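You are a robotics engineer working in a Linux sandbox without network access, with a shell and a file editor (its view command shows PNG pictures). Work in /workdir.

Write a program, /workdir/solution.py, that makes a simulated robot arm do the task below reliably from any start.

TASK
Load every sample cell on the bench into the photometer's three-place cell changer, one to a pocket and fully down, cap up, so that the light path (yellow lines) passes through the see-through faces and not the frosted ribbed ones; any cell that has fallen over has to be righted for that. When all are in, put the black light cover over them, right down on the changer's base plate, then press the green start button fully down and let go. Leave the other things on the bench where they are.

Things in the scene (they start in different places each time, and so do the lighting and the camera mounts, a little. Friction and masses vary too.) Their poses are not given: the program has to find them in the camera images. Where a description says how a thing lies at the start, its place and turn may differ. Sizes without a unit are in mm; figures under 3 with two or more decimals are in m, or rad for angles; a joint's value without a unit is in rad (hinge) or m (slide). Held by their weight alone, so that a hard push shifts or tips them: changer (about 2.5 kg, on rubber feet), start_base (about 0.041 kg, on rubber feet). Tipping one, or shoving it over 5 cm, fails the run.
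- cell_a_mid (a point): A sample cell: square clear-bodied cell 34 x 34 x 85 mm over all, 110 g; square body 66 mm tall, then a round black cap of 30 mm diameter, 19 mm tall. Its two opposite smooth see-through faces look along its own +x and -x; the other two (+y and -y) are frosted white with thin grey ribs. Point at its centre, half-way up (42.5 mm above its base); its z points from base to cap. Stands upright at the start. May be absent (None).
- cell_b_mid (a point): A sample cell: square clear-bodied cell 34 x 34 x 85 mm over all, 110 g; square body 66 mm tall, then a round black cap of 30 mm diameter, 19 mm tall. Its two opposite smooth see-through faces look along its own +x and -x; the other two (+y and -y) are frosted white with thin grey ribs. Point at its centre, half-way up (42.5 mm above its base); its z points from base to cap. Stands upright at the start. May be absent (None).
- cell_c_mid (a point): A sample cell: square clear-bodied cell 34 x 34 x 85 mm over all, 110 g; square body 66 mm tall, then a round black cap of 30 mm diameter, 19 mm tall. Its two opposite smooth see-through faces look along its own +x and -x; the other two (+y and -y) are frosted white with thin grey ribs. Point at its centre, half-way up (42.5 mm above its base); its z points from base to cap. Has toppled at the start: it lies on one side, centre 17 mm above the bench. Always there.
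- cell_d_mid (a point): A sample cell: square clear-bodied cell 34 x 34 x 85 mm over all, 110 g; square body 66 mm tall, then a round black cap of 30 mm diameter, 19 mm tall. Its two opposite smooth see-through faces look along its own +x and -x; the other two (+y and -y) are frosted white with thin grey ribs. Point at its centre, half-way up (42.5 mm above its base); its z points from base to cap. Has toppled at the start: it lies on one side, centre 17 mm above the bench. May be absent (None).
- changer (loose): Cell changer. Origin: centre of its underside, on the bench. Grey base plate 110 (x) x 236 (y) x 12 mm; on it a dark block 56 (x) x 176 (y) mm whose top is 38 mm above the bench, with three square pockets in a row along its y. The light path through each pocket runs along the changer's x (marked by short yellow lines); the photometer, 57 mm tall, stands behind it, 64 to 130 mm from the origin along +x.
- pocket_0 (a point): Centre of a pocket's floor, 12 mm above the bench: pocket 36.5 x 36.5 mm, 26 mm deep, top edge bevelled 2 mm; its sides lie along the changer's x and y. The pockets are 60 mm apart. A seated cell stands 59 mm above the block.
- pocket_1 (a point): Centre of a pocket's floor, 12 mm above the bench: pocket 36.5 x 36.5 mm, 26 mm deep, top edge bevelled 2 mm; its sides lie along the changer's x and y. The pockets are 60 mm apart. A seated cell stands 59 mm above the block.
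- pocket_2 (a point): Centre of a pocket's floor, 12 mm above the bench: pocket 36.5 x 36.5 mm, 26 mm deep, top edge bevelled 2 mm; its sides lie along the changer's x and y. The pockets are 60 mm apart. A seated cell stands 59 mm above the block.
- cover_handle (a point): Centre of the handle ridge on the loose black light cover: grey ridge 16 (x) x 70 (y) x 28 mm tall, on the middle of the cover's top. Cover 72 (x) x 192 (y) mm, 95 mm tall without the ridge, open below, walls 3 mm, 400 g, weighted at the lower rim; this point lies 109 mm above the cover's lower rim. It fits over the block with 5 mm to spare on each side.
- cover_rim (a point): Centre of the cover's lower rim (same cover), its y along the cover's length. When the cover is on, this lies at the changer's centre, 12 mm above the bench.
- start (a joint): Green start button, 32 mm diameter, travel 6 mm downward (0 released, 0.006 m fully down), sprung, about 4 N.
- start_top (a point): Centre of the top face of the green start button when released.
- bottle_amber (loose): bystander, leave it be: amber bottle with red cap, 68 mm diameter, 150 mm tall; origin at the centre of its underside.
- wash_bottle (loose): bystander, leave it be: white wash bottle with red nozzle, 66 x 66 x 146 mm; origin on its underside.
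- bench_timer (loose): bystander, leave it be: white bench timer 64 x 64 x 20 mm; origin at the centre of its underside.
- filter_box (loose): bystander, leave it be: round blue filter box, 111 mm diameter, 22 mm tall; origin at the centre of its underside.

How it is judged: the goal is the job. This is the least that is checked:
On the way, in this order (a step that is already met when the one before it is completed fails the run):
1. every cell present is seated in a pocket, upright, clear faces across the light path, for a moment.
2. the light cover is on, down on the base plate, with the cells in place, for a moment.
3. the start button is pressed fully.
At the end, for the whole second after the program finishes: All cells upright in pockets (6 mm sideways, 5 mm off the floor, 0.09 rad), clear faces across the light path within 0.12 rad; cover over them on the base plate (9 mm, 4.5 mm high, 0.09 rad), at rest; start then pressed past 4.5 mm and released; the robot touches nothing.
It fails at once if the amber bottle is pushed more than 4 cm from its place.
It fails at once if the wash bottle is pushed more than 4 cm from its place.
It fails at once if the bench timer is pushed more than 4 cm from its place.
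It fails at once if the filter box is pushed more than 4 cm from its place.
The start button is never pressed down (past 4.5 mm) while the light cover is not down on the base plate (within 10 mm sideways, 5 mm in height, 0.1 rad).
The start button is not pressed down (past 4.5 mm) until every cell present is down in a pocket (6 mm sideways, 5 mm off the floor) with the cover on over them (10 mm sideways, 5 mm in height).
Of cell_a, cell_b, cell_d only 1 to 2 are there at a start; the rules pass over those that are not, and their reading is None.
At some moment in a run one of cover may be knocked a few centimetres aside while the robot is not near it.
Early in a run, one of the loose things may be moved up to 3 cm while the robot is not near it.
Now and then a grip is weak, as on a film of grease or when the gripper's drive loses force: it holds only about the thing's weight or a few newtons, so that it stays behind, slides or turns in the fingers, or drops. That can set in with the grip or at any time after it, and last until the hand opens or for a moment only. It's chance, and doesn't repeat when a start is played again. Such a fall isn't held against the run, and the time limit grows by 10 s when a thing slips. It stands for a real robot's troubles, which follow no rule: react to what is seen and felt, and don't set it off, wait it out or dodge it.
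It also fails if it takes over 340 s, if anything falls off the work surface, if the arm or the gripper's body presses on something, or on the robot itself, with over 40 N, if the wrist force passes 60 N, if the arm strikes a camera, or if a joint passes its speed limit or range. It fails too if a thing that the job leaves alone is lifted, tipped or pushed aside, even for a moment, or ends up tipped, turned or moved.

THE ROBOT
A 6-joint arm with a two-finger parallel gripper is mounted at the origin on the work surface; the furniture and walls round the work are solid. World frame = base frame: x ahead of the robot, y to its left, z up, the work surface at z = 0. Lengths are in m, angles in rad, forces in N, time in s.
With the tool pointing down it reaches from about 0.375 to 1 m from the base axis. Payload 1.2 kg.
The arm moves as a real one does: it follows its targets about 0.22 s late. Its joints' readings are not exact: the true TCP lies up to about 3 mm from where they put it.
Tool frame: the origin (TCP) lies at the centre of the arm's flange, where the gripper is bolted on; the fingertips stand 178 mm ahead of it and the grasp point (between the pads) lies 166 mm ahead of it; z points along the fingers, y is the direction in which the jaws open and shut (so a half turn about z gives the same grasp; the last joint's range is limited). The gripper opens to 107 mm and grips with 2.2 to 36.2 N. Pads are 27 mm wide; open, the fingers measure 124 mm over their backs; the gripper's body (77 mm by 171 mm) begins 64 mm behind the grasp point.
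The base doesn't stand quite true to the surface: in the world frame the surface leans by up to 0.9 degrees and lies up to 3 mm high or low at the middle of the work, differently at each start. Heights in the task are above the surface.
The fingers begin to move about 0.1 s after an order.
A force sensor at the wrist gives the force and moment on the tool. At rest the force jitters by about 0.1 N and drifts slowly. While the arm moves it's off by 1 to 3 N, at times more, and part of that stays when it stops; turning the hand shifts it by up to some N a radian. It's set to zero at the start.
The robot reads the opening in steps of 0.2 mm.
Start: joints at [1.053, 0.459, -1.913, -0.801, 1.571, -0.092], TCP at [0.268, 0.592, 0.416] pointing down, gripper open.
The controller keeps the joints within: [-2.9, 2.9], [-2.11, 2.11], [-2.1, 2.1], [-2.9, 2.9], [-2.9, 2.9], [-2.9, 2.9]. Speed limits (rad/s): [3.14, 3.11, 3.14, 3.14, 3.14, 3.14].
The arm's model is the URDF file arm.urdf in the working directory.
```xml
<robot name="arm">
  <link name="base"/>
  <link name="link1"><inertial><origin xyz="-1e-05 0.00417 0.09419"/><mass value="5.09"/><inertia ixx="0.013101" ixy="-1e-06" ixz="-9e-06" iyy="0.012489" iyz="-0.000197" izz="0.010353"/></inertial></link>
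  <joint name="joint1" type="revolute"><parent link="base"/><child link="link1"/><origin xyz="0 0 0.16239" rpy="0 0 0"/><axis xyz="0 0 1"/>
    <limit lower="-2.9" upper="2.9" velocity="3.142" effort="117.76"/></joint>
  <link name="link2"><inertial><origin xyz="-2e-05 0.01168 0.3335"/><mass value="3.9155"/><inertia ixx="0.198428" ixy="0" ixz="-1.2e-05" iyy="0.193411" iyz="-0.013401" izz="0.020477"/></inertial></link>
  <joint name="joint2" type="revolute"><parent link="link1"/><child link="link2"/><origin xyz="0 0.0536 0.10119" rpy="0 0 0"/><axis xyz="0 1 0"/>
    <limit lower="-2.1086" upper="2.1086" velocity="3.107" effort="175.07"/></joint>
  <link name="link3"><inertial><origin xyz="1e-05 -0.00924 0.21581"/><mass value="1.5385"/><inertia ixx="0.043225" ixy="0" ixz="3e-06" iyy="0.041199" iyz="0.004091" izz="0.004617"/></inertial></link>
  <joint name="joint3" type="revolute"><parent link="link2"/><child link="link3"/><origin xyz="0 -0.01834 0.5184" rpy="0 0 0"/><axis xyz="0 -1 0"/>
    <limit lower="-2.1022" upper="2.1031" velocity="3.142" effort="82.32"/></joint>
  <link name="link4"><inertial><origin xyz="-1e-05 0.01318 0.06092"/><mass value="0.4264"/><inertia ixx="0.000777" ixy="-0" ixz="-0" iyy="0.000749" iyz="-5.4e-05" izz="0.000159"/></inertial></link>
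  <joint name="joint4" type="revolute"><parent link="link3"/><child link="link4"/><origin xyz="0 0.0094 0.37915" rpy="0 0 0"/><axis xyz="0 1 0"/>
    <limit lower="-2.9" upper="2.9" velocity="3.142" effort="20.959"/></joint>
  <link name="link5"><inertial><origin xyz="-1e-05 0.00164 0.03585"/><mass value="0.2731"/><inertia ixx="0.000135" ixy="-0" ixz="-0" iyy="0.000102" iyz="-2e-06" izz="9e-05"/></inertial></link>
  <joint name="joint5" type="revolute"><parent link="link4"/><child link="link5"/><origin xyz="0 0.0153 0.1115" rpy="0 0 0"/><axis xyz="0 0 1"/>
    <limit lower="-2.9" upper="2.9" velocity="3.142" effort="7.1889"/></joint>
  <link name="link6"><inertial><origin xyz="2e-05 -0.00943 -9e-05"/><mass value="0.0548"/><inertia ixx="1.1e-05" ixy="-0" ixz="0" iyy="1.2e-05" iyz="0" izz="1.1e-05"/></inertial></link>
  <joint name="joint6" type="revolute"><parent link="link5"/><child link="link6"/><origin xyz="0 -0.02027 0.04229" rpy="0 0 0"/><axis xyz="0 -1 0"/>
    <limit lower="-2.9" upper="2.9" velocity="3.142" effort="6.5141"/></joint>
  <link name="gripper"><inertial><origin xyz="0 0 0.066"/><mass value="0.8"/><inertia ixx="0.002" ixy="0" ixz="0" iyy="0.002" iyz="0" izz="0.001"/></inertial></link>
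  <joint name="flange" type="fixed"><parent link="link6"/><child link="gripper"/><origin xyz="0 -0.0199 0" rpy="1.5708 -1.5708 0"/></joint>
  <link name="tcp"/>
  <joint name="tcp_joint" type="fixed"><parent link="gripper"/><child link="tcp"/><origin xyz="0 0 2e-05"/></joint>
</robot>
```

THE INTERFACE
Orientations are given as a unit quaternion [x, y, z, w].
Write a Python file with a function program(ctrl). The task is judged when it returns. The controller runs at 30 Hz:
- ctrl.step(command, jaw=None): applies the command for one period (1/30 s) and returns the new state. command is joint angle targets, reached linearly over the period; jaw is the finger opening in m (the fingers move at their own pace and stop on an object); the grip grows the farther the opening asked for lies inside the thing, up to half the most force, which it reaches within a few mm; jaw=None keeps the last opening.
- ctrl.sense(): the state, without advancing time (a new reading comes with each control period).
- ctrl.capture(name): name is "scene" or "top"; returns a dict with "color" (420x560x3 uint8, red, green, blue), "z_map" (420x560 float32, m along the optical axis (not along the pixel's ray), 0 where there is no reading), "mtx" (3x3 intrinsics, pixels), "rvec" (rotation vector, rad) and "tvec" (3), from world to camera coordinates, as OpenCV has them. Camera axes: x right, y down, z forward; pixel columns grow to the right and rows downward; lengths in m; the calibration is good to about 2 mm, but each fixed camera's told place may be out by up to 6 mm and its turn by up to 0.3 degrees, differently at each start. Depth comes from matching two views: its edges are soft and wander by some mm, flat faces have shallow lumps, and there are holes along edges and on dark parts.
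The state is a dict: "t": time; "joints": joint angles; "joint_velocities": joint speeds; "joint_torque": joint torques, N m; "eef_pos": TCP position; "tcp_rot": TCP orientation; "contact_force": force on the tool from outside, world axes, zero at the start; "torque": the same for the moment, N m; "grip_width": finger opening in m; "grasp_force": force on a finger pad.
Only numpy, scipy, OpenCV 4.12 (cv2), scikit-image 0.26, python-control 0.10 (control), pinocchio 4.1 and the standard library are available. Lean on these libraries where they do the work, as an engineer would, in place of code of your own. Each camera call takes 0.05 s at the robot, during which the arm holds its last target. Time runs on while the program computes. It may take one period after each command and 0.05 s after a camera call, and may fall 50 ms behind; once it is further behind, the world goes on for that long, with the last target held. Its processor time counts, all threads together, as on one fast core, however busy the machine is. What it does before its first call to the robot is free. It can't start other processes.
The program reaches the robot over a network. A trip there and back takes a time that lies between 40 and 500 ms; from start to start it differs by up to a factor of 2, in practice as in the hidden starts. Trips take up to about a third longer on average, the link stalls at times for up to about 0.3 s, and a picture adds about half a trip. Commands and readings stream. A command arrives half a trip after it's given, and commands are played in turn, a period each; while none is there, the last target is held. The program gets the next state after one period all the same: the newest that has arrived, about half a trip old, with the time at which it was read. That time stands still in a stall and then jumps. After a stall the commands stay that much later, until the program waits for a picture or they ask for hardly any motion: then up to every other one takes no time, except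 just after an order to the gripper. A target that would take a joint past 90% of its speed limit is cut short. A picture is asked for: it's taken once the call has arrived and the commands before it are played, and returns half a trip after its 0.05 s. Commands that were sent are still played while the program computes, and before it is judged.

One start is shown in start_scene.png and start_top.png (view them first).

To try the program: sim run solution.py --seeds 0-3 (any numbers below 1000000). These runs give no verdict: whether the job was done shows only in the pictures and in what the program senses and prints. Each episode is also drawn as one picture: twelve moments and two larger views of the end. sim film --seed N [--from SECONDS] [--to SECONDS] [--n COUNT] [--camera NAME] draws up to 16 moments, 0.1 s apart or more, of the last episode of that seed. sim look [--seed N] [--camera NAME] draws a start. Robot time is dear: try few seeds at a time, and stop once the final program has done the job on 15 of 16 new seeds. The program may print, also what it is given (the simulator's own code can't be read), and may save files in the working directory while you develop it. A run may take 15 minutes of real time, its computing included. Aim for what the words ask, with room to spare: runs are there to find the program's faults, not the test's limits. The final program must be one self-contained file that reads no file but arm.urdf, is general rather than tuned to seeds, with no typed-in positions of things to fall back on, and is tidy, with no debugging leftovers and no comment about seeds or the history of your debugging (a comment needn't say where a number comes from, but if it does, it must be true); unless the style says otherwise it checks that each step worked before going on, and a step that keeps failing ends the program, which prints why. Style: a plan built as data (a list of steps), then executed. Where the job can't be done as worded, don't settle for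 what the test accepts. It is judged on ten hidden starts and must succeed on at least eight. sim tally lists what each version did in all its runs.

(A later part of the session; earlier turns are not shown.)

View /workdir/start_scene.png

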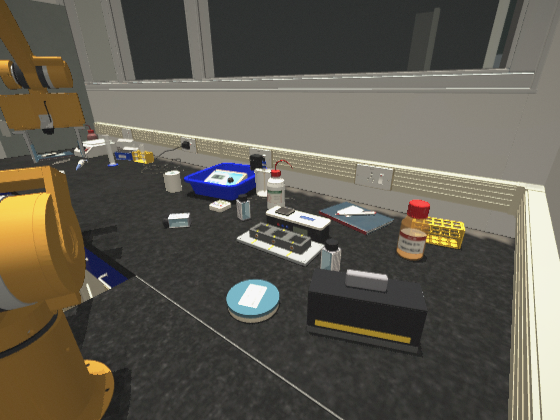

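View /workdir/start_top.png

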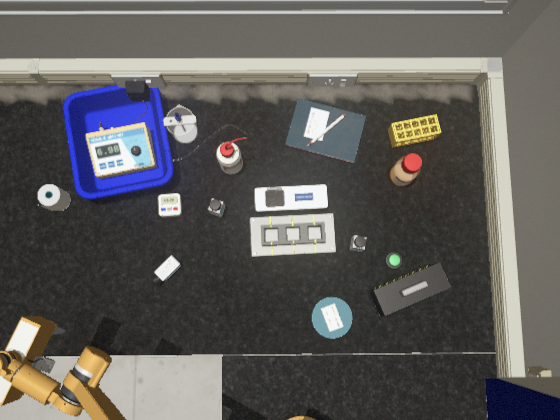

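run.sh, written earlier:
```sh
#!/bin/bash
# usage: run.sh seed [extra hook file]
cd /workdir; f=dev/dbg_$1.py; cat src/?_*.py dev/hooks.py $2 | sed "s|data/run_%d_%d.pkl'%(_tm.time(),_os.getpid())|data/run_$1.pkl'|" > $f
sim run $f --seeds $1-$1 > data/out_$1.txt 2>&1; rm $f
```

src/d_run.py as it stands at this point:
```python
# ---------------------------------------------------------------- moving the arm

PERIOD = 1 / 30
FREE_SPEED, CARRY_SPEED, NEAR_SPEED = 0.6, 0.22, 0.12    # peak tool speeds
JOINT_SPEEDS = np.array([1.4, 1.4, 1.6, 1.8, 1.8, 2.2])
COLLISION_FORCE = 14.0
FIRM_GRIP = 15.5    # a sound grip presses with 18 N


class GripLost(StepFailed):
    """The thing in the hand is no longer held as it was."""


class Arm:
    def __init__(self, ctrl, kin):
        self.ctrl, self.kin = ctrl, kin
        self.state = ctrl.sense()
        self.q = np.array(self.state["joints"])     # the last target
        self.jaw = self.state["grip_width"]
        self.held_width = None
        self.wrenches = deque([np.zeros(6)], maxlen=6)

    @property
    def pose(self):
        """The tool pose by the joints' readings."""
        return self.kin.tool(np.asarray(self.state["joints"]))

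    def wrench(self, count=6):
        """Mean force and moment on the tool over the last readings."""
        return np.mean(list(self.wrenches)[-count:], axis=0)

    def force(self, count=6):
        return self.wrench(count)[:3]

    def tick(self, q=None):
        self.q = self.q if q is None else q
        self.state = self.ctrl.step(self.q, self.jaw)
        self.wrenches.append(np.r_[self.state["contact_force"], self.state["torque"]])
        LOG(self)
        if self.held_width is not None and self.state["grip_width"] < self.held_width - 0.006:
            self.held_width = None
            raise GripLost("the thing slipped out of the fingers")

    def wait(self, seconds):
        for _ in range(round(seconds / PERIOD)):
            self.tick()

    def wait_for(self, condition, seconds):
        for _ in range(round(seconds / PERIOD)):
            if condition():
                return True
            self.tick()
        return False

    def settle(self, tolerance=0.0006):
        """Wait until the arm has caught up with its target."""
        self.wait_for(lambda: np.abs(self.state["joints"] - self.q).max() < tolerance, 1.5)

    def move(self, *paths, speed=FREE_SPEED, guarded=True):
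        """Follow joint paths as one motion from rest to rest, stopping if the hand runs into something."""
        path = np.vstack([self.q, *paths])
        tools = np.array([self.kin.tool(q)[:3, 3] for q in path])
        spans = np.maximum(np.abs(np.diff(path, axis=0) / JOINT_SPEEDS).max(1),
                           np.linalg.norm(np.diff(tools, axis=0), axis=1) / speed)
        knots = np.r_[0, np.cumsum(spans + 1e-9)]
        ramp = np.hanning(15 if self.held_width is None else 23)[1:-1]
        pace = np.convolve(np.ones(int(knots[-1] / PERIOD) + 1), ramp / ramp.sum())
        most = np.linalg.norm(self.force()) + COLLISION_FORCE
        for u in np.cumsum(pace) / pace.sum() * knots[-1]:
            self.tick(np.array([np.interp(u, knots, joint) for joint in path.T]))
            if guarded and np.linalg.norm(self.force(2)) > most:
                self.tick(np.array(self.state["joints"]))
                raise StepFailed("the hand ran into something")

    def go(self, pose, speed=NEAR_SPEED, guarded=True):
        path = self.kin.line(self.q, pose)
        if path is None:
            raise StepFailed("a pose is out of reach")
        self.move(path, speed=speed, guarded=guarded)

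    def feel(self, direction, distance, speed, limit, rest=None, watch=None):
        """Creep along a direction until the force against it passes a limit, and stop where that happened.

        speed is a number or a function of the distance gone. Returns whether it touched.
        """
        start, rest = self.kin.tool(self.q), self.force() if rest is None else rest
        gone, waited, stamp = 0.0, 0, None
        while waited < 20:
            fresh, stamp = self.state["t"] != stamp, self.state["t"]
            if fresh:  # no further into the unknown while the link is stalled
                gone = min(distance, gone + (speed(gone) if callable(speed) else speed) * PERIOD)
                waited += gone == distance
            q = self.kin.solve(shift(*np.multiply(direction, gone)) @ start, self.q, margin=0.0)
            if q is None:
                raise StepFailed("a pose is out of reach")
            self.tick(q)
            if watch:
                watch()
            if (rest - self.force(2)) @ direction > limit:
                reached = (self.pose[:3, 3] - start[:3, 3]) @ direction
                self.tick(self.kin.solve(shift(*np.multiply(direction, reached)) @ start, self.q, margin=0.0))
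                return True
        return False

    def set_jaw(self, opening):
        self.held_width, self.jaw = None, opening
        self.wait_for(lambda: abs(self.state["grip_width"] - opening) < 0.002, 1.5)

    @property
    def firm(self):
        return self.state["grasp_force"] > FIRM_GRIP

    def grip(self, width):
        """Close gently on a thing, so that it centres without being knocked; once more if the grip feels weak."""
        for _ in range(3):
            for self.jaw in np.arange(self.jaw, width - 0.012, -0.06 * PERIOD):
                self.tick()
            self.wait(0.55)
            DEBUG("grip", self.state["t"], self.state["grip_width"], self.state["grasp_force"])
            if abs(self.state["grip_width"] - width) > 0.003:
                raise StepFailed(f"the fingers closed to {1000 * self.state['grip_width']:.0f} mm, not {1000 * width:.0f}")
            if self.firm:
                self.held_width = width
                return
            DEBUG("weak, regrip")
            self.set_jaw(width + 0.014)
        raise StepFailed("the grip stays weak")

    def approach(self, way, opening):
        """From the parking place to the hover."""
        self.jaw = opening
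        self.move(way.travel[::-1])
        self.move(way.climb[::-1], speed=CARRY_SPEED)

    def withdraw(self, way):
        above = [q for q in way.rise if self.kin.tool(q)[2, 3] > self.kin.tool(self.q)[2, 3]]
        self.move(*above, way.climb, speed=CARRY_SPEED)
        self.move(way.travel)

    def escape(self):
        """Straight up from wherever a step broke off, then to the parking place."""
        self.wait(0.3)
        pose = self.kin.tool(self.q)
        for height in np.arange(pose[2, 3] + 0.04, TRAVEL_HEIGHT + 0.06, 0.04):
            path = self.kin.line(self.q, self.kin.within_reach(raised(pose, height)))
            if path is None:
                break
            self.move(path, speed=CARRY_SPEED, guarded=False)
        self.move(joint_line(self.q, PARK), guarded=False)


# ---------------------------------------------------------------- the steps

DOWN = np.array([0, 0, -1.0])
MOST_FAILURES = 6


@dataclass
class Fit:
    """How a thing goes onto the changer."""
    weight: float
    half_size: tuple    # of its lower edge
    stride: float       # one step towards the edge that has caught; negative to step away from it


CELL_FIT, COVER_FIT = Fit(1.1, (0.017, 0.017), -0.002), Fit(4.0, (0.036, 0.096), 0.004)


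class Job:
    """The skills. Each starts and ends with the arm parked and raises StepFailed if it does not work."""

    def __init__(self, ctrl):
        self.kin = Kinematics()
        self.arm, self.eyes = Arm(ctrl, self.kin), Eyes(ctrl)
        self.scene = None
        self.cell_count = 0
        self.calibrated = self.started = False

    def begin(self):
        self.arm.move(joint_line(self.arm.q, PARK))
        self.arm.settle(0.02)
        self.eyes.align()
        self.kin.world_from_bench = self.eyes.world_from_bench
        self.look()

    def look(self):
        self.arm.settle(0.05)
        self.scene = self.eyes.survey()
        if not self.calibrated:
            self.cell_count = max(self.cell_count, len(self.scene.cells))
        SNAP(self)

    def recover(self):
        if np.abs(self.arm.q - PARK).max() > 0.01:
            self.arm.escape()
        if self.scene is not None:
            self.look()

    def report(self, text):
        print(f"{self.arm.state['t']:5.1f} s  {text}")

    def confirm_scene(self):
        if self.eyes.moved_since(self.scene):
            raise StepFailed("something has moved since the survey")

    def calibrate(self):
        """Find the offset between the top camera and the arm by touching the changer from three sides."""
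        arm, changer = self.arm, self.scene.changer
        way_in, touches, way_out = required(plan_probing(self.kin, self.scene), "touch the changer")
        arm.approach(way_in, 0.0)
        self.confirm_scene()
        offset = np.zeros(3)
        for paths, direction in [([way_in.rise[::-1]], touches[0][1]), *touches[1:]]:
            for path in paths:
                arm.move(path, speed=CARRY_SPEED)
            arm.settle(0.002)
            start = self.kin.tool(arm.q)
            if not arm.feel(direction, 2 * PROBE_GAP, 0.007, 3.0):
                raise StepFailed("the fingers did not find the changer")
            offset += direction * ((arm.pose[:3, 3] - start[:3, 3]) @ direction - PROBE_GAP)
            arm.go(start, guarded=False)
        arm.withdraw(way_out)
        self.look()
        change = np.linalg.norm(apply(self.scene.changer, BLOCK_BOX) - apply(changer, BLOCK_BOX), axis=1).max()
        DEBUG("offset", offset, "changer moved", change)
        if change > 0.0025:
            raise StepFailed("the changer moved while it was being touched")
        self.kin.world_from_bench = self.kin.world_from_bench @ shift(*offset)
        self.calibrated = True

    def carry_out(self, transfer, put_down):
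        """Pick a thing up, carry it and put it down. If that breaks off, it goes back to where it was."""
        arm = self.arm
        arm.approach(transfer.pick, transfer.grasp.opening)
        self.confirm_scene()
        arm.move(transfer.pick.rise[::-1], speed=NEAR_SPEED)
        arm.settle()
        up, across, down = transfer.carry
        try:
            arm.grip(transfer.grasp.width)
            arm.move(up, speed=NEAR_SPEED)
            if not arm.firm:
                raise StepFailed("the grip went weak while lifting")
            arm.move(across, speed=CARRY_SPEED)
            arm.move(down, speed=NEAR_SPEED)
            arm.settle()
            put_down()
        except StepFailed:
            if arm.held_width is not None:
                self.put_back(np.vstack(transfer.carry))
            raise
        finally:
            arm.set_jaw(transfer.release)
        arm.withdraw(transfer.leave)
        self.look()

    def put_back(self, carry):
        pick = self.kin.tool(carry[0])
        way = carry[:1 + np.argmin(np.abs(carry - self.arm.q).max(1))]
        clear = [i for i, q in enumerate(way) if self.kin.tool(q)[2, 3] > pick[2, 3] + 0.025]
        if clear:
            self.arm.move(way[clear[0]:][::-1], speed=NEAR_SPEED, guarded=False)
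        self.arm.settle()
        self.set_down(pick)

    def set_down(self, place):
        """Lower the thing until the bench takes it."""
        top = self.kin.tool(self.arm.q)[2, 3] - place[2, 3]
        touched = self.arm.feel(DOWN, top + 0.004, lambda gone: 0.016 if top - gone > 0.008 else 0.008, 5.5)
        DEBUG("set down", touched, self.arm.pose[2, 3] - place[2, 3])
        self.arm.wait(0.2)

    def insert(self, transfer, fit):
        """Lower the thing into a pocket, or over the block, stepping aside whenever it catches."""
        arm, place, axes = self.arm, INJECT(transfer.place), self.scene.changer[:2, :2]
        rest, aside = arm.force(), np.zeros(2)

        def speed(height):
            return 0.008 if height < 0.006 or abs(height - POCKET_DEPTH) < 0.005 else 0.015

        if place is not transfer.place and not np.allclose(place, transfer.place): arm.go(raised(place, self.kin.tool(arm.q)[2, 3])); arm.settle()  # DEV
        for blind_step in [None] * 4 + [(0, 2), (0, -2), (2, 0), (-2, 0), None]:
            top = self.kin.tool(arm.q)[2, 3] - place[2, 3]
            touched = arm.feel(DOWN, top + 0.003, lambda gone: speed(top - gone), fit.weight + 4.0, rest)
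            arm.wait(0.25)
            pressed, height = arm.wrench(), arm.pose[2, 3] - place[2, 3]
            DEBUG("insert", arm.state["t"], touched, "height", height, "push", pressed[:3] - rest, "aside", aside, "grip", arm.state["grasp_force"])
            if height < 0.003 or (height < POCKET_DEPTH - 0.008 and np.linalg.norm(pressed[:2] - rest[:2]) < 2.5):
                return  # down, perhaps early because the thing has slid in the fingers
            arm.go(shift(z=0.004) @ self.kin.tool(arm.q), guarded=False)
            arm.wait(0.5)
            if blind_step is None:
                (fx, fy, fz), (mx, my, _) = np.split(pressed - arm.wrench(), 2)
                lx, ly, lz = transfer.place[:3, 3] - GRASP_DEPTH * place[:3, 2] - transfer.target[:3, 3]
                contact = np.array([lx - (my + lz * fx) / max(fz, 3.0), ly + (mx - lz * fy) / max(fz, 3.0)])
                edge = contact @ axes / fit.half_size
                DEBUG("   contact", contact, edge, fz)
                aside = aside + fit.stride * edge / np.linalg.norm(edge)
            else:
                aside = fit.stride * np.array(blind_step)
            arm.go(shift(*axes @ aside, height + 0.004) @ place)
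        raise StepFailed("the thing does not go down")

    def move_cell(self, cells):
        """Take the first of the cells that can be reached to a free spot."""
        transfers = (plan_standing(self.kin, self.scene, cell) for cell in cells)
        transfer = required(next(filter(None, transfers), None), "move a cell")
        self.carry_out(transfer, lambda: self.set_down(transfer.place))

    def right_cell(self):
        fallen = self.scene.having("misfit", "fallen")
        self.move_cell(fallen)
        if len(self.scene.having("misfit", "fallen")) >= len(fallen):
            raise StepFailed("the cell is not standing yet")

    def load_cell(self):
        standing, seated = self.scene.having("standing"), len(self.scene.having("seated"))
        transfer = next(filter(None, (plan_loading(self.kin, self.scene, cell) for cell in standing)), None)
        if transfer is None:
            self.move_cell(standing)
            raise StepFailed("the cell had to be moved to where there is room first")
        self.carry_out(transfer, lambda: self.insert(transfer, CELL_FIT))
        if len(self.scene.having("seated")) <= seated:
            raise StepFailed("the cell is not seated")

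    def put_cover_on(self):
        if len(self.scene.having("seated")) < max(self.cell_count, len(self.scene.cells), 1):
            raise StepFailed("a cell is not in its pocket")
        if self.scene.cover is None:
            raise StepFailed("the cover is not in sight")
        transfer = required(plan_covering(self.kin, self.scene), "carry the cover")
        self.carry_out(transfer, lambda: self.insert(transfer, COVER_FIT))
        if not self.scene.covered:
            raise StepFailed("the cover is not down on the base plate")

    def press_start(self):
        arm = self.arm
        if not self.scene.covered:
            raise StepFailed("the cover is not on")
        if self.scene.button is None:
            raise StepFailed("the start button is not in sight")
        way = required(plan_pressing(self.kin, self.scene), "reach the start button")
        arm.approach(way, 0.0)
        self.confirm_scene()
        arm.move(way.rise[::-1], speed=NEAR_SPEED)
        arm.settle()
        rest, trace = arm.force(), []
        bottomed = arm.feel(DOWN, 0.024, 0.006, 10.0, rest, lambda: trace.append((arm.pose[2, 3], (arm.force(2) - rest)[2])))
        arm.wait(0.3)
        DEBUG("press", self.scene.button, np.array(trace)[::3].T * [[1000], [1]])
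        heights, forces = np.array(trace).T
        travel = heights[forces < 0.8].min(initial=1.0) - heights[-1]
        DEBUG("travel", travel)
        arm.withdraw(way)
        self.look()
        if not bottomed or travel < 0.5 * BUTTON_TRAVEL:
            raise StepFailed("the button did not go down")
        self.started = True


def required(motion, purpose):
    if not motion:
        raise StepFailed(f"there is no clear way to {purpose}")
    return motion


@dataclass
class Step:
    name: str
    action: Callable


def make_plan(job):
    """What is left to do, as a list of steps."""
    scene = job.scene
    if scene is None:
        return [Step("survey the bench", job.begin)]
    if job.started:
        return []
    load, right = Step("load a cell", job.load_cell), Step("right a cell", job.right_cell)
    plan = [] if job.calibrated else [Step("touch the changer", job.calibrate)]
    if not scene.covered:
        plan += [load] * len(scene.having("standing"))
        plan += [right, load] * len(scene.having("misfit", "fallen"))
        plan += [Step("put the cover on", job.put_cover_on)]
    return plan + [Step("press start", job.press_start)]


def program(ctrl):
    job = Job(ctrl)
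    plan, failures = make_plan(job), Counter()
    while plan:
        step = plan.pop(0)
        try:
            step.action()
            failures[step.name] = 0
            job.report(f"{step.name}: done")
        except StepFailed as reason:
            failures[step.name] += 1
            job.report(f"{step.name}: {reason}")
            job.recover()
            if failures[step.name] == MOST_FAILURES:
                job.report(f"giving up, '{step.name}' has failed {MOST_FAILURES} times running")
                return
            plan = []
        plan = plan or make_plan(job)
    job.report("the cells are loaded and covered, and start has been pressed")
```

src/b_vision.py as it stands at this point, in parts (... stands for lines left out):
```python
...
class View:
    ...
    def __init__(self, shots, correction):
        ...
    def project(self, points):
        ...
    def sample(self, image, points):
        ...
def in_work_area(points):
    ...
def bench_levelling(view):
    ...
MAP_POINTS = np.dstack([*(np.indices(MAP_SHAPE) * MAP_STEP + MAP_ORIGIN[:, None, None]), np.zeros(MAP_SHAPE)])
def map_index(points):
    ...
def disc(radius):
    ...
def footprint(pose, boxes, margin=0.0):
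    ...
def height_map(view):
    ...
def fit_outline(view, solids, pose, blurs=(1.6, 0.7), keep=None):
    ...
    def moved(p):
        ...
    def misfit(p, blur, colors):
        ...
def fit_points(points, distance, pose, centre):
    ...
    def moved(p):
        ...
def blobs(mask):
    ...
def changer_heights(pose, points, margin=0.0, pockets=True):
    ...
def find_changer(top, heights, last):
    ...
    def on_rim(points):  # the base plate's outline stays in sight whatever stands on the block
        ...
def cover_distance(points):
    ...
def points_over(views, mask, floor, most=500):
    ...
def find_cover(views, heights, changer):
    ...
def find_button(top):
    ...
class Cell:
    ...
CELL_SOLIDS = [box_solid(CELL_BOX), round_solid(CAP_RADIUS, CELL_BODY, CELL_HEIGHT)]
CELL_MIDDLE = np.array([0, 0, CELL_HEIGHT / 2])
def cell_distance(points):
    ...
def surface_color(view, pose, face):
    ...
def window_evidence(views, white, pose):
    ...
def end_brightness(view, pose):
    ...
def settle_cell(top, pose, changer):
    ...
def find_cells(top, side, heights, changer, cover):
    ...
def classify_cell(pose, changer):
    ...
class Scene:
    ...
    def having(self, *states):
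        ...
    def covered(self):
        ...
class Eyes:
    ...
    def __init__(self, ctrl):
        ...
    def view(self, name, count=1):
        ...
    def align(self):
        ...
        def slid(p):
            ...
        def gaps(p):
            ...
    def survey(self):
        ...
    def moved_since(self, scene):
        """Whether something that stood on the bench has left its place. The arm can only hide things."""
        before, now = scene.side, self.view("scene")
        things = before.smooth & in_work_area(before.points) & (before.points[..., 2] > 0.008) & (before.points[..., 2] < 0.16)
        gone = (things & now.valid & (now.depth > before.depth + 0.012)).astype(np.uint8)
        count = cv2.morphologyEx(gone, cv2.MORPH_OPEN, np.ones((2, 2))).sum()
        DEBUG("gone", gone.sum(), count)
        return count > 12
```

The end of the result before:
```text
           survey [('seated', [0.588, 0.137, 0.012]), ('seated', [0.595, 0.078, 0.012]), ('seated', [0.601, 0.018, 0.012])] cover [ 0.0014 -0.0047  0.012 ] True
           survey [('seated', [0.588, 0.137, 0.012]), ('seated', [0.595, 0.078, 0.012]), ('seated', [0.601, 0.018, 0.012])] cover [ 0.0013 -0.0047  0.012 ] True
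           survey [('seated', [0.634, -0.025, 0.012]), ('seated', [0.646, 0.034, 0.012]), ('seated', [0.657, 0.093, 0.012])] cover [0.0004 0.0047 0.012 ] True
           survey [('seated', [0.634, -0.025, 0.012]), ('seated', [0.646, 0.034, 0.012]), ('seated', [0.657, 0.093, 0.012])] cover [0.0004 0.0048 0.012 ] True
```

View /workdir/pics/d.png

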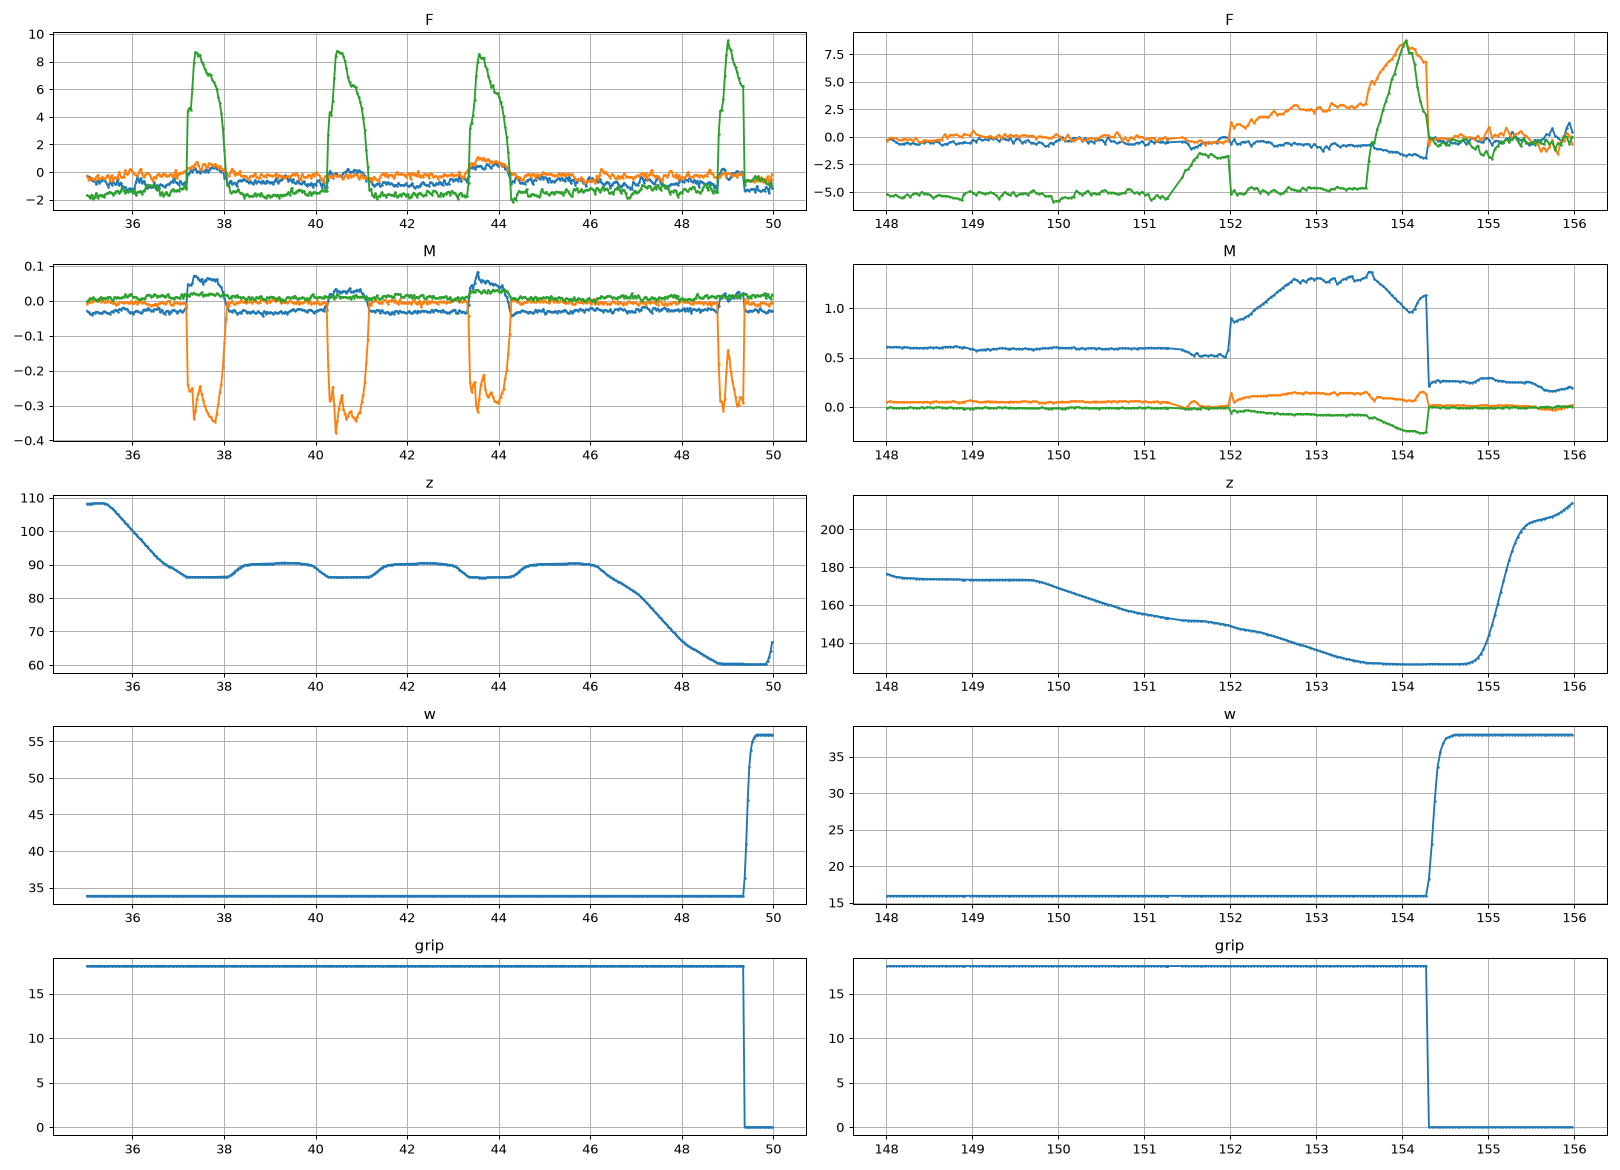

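```bash
cd /workdir; sed -i 's/\[None\] \* 4 + /[None] * 6 + /' src/d_run.py; sed -i 's/return count > 12/return count > 20/' src/b_vision.py
cat > dev/x_drop.py <<'E'
_rng=np.random.default_rng();_D={'at':None,'n':0,'held':False,'until':None,'cov':0}
_LOG=LOG
def LOG(arm):
    _LOG(arm);t=arm.state['t']
    if arm.held_width is not None and not _D['held']:
        cover=abs(arm.held_width-.034)>.005
        _D['at']=None
        if (cover and _D['cov']<2) or (not cover and _D['n']<3 and _rng.random()<.55):
            _D['at']=t+_rng.uniform(.8,7 if cover else 4.5);_D['cov' if cover else 'n']+=1
    _D['held']=arm.held_width is not None
    if _D['held'] and _D['at'] and t>_D['at']:
        _D['at']=None;_D['until']=t+.45;_D['jaw']=arm.jaw;arm.jaw=arm.held_width+.002;print('       DROP',t,arm.pose[:3,3])
    if _D['until'] and t>_D['until']:
        _D['until']=None
        if _D['held']:arm.jaw=_D['jaw']
E
for s in 1 3 7 10; do dev/run.sh $s dev/x_drop.py & done; wait; for s in 1 3 7 10; do grep -vE "align|probing|^1 run|printed:|grip [0-9.]+ 0.0|transfer room 1.0|offset" data/out_$s.txt | sed -E 's/ q \[.*level/ level/; s/^ +/  /' | uniq | cut -c1-190; done
```

```text
seed 1: ran (125.99 s, 3.42 s of it while the program computed)
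  peaks (forces smoothed over 0.04 s; joint_speed as a share of its limit): {'wrist_N': 28.34, 'joint_speed': 0.69}
  survey [('standing', [0.496, 0.007, 0.0]), ('fallen', [0.541, 0.193, 0.017])] cover [-0.0393 -0.2797  0.    ] False
  2.6 s  survey the bench: done
  survey [('fallen', [0.541, 0.193, 0.017]), ('standing', [0.496, 0.007, -0.0])] cover [-0.0393 -0.2798  0.    ] False
  28.0 s  touch the changer: done
  DROP 37.45 [0.6197 0.035  0.1158]
  38.6 s  load a cell: the thing slipped out of the fingers
  survey [('fallen', [0.541, 0.193, 0.017]), ('seated', [0.62, 0.035, 0.012])] cover [-0.0734 -0.3097  0.    ] False
  DROP 51.8 [0.4786 0.1131 0.0711]
  set down True 0.0049
  58.0 s  right a cell: the hand ran into something
  survey [('fallen', [0.559, 0.168, 0.017]), ('seated', [0.62, 0.035, 0.012])] cover [-0.0734 -0.3097  0.    ] False
  DROP 73.3083 [0.4692 0.0474 0.0704]
  set down True 0.0229
  survey [('standing', [0.474, 0.053, 0.0]), ('seated', [0.62, 0.035, 0.012])] cover [-0.0734 -0.3097  0.    ] False
  77.3 s  right a cell: done
  insert 92.0333 True height -0.0006 push [ 1.0634  4.4367 10.3536] aside [0. 0.] grip 18.0989
  survey [('seated', [0.609, 0.094, 0.012]), ('seated', [0.62, 0.035, 0.012])] cover [-0.0734 -0.3097  0.    ] False
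  95.1 s  load a cell: done
  DROP 107.9417 [0.6199 0.0352 0.164 ]
  109.1 s  put the cover on: the thing slipped out of the fingers
  survey [('seated', [0.609, 0.094, 0.012]), ('seated', [0.62, 0.035, 0.012])] cover [0.0032 0.0034 0.012 ] True
  travel 0.0061
  survey [('seated', [0.609, 0.094, 0.012]), ('seated', [0.62, 0.035, 0.012])] cover [0.0032 0.0033 0.012 ] True
  123.6 s  press start: done
  123.6 s  the cells are loaded and covered, and start has been pressed
seed 1 drawn, picture: /workdir/pics/film_24_1.png
seed 3: ran (125.43 s, 4.08 s of it while the program computed)
  peaks (forces smoothed over 0.04 s; joint_speed as a share of its limit): {'wrist_N': 12.73, 'joint_speed': 0.68}
  survey [('standing', [0.413, -0.124, 0.0]), ('fallen', [0.534, 0.071, 0.017])] cover [-0.1444 -0.204   0.    ] False
  2.5 s  survey the bench: done
  survey [('standing', [0.413, -0.124, 0.0]), ('fallen', [0.534, 0.071, 0.017])] cover [-0.1444 -0.204   0.    ] False
  25.6 s  touch the changer: done
  DROP 34.9917 [ 0.5909 -0.1225  0.1161]
  36.1 s  load a cell: the thing slipped out of the fingers
  survey [('fallen', [0.534, 0.071, 0.017]), ('seated', [0.591, -0.122, 0.012])] cover [-0.1444 -0.204   0.    ] False
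  gone 1155 1097
  43.8 s  right a cell: something has moved since the survey
  survey [('fallen', [0.534, 0.071, 0.017]), ('seated', [0.591, -0.122, 0.012])] cover [-0.1901 -0.2068  0.    ] False
  set down True 0.0001
  survey [('standing', [0.545, 0.077, -0.0]), ('seated', [0.591, -0.122, 0.012])] cover [-0.1901 -0.2068  0.    ] False
  63.5 s  right a cell: done
  weak, regrip
  DROP 72.1417 [0.5448 0.0773 0.1113]
  73.3 s  load a cell: the thing slipped out of the fingers
  survey [('standing', [0.549, 0.074, -0.0]), ('seated', [0.591, -0.122, 0.012])] cover [-0.1901 -0.2068  0.    ] False
  insert 91.9667 False height -0.003 push [-0.1528 -0.529   2.7496] aside [0. 0.] grip 18.1001
  survey [('seated', [0.589, -0.062, 0.012]), ('seated', [0.591, -0.122, 0.012])] cover [-0.1901 -0.2068  0.    ] False
  95.3 s  load a cell: done
  DROP 106.9417 [ 0.5912 -0.1224  0.1746]
  108.1 s  put the cover on: the thing slipped out of the fingers
  survey [('seated', [0.589, -0.062, 0.012]), ('seated', [0.591, -0.122, 0.012])] cover [0.0017 0.0039 0.012 ] True
  travel 0.0061
  survey [('seated', [0.589, -0.062, 0.012]), ('seated', [0.591, -0.122, 0.012])] cover [0.0017 0.0039 0.012 ] True
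  123.3 s  press start: done
  123.3 s  the cells are loaded and covered, and start has been pressed
seed 3 drawn, picture: /workdir/pics/film_27_3.png
seed 7: ran (164.32 s, 4.32 s of it while the program computed)
  peaks (forces smoothed over 0.04 s; joint_speed as a share of its limit): {'wrist_N': 15.04, 'joint_speed': 0.67}
  survey [('fallen', [0.444, 0.142, 0.017]), ('fallen', [0.483, 0.207, 0.017]), ('standing', [0.654, 0.247, -0.0])] cover [-0.0258 -0.3259  0.    ] False
  2.6 s  survey the bench: done
  survey [('fallen', [0.444, 0.142, 0.017]), ('fallen', [0.483, 0.207, 0.017]), ('standing', [0.654, 0.247, 0.0])] cover [-0.0745 -0.3029  0.    ] False
  27.0 s  touch the changer: done
  DROP 36.2167 [0.6205 0.1022 0.1159]
  37.4 s  load a cell: the thing slipped out of the fingers
  survey [('fallen', [0.444, 0.142, 0.017]), ('fallen', [0.483, 0.207, 0.017]), ('seated', [0.62, 0.102, 0.012])] cover [-0.0746 -0.3028  0.    ] False
  DROP 49.2917 [0.447  0.1004 0.0714]
  50.5 s  right a cell: the thing slipped out of the fingers
  survey [('fallen', [0.457, 0.127, 0.017]), ('fallen', [0.483, 0.207, 0.017]), ('seated', [0.62, 0.102, 0.012])] cover [-0.0746 -0.3028  0.    ] False
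  set down True 0.0041
  survey [('standing', [0.477, 0.089, 0.0]), ('fallen', [0.483, 0.207, 0.017]), ('seated', [0.62, 0.102, 0.012])] cover [-0.0745 -0.3028  0.    ] False
  69.7 s  right a cell: done
  insert 83.3667 True height 0.0221 push [-0.2004  1.3962  0.1112] aside [0. 0.] grip 18.0998
  contact [-0.0093  0.0064] [-0.4865  0.4568] 0.0579
  insert 86.2 True height 0.0243 push [-0.8718  1.4048  9.7399] aside [ 0.0015 -0.0014] grip 18.1007
  contact [-0.0081 -0.0181] [-0.6301 -0.978 ] 10.0404
  insert 89.3667 True height 0.0242 push [-1.0342 -0.0735 11.1384] aside [0.0025 0.0003] grip 18.0998
  contact [0.0181 0.0094] [1.1369 0.383 ] 11.388
  insert 92.5 True height 0.0241 push [ 0.5006  1.2192 10.1167] aside [ 0.0006 -0.0003] grip 18.0998
  contact [ 0.0021 -0.0073] [ 0.0561 -0.4432] 10.4104
  insert 97.9 True height -0.0013 push [ 0.5737 -0.0937  8.4193] aside [0.0004 0.0017] grip 18.1002
  survey [('fallen', [0.483, 0.207, 0.017]), ('seated', [0.62, 0.102, 0.012]), ('seated', [0.629, 0.042, 0.012])] cover [-0.0746 -0.3028  0.    ] False
  101.0 s  load a cell: done
  set down True 0.0017
  survey [('standing', [0.477, 0.107, 0.0]), ('seated', [0.62, 0.102, 0.012]), ('seated', [0.629, 0.042, 0.012])] cover [-0.0745 -0.3028  0.    ] False
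  116.5 s  right a cell: done
  insert 132.5417 True height -0.0013 push [ 0.502  -0.7303  7.9374] aside [0. 0.] grip 18.0821
  survey [('seated', [0.62, 0.102, 0.012]), ('seated', [0.629, 0.042, 0.012]), ('seated', [0.638, -0.017, 0.012])] cover [-0.0746 -0.3028  0.    ] False
  135.8 s  load a cell: done
  DROP 147.1333 [0.6294 0.0423 0.1849]
  148.3 s  put the cover on: the thing slipped out of the fingers
  survey [('seated', [0.62, 0.102, 0.012]), ('seated', [0.629, 0.042, 0.012]), ('seated', [0.638, -0.017, 0.012])] cover [ 0.0027 -0.0009  0.012 ] True
  travel 0.0062
  survey [('seated', [0.62, 0.102, 0.012]), ('seated', [0.629, 0.042, 0.012]), ('seated', [0.638, -0.017, 0.012])] cover [ 0.0027 -0.001   0.012 ] True
  161.9 s  press start: done
  161.9 s  the cells are loaded and covered, and start has been pressed
seed 7 drawn, picture: /workdir/pics/film_26_7.png
seed 10: ran (168.4 s, 5.04 s of it while the program computed)
  peaks (forces smoothed over 0.04 s; joint_speed as a share of its limit): {'wrist_N': 14.38, 'joint_speed': 0.67}
  survey [('standing', [0.473, -0.121, -0.0]), ('fallen', [0.566, 0.08, 0.017])] cover [-0.1243 -0.1664  0.    ] False
  2.5 s  survey the bench: done
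  survey [('standing', [0.473, -0.121, 0.0]), ('fallen', [0.566, 0.08, 0.017])] cover [-0.1243 -0.1664  0.    ] False
  26.9 s  touch the changer: done
  insert 41.5167 True height -0.0001 push [ 0.9851 -0.154   9.0305] aside [0. 0.] grip 18.0999
  survey [('fallen', [0.566, 0.08, 0.017]), ('seated', [0.617, -0.133, 0.012])] cover [-0.1243 -0.1664  0.    ] False
  44.9 s  load a cell: done
  DROP 54.45 [0.5612 0.0713 0.0701]
  set down True 0.0208
  survey [('standing', [0.564, 0.074, 0.0]), ('seated', [0.617, -0.133, 0.012])] cover [-0.1243 -0.1665  0.    ] False
  58.4 s  right a cell: done
  gone 5229 5198
  61.6 s  load a cell: something has moved since the survey
  survey [('standing', [0.564, 0.074, -0.0]), ('seated', [0.617, -0.133, 0.012])] cover [-0.101 -0.097  0.   ] False
  DROP 74.875 [ 0.6259 -0.0736  0.1126]
  76.0 s  load a cell: the thing slipped out of the fingers
  survey [('seated', [0.617, -0.133, 0.012]), ('seated', [0.626, -0.074, 0.012])] cover [-0.101 -0.097  0.   ] False
  DROP 87.5583 [ 0.5037 -0.2147  0.1526]
  88.7 s  put the cover on: the thing slipped out of the fingers
  survey [('seated', [0.617, -0.133, 0.012]), ('fallen', [0.629, -0.086, 0.011])] cover [-0.0987 -0.0916  0.    ] False
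  DROP 99.85 [ 0.5424 -0.0581  0.1689]
  set down True -0.0004
  survey [('standing', [0.512, -0.04, 0.0]), ('seated', [0.617, -0.133, 0.012])] cover [-0.0987 -0.0916  0.    ] False
  108.0 s  right a cell: done
  insert 122.4083 True height 0.0 push [ 0.5498 -0.1765 10.0888] aside [0. 0.] grip 18.0951
  survey [('seated', [0.617, -0.133, 0.012]), ('seated', [0.626, -0.074, 0.012])] cover [-0.0987 -0.0916  0.    ] False
  125.6 s  load a cell: done
  DROP 133.5583 [ 0.5066 -0.2098  0.2345]
  134.7 s  put the cover on: the thing slipped out of the fingers
  survey [('seated', [0.617, -0.133, 0.012]), ('seated', [0.626, -0.074, 0.012])] cover [-0.1028 -0.0952  0.    ] False
  insert 152.5417 True height -0.0004 push [ 0.6104 -0.3933 11.2498] aside [0. 0.] grip 18.067
  survey [('seated', [0.617, -0.133, 0.012]), ('seated', [0.626, -0.074, 0.012])] cover [ 0.0001 -0.0008  0.012 ] True
  155.6 s  put the cover on: done
  travel 0.0062
  survey [('seated', [0.617, -0.133, 0.012]), ('seated', [0.626, -0.074, 0.012])] cover [ 0.0001 -0.0008  0.012 ] True
  166.1 s  press start: done
  166.1 s  the cells are loaded and covered, and start has been pressed
seed 10 drawn, picture: /workdir/pics/film_25_10.png
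```

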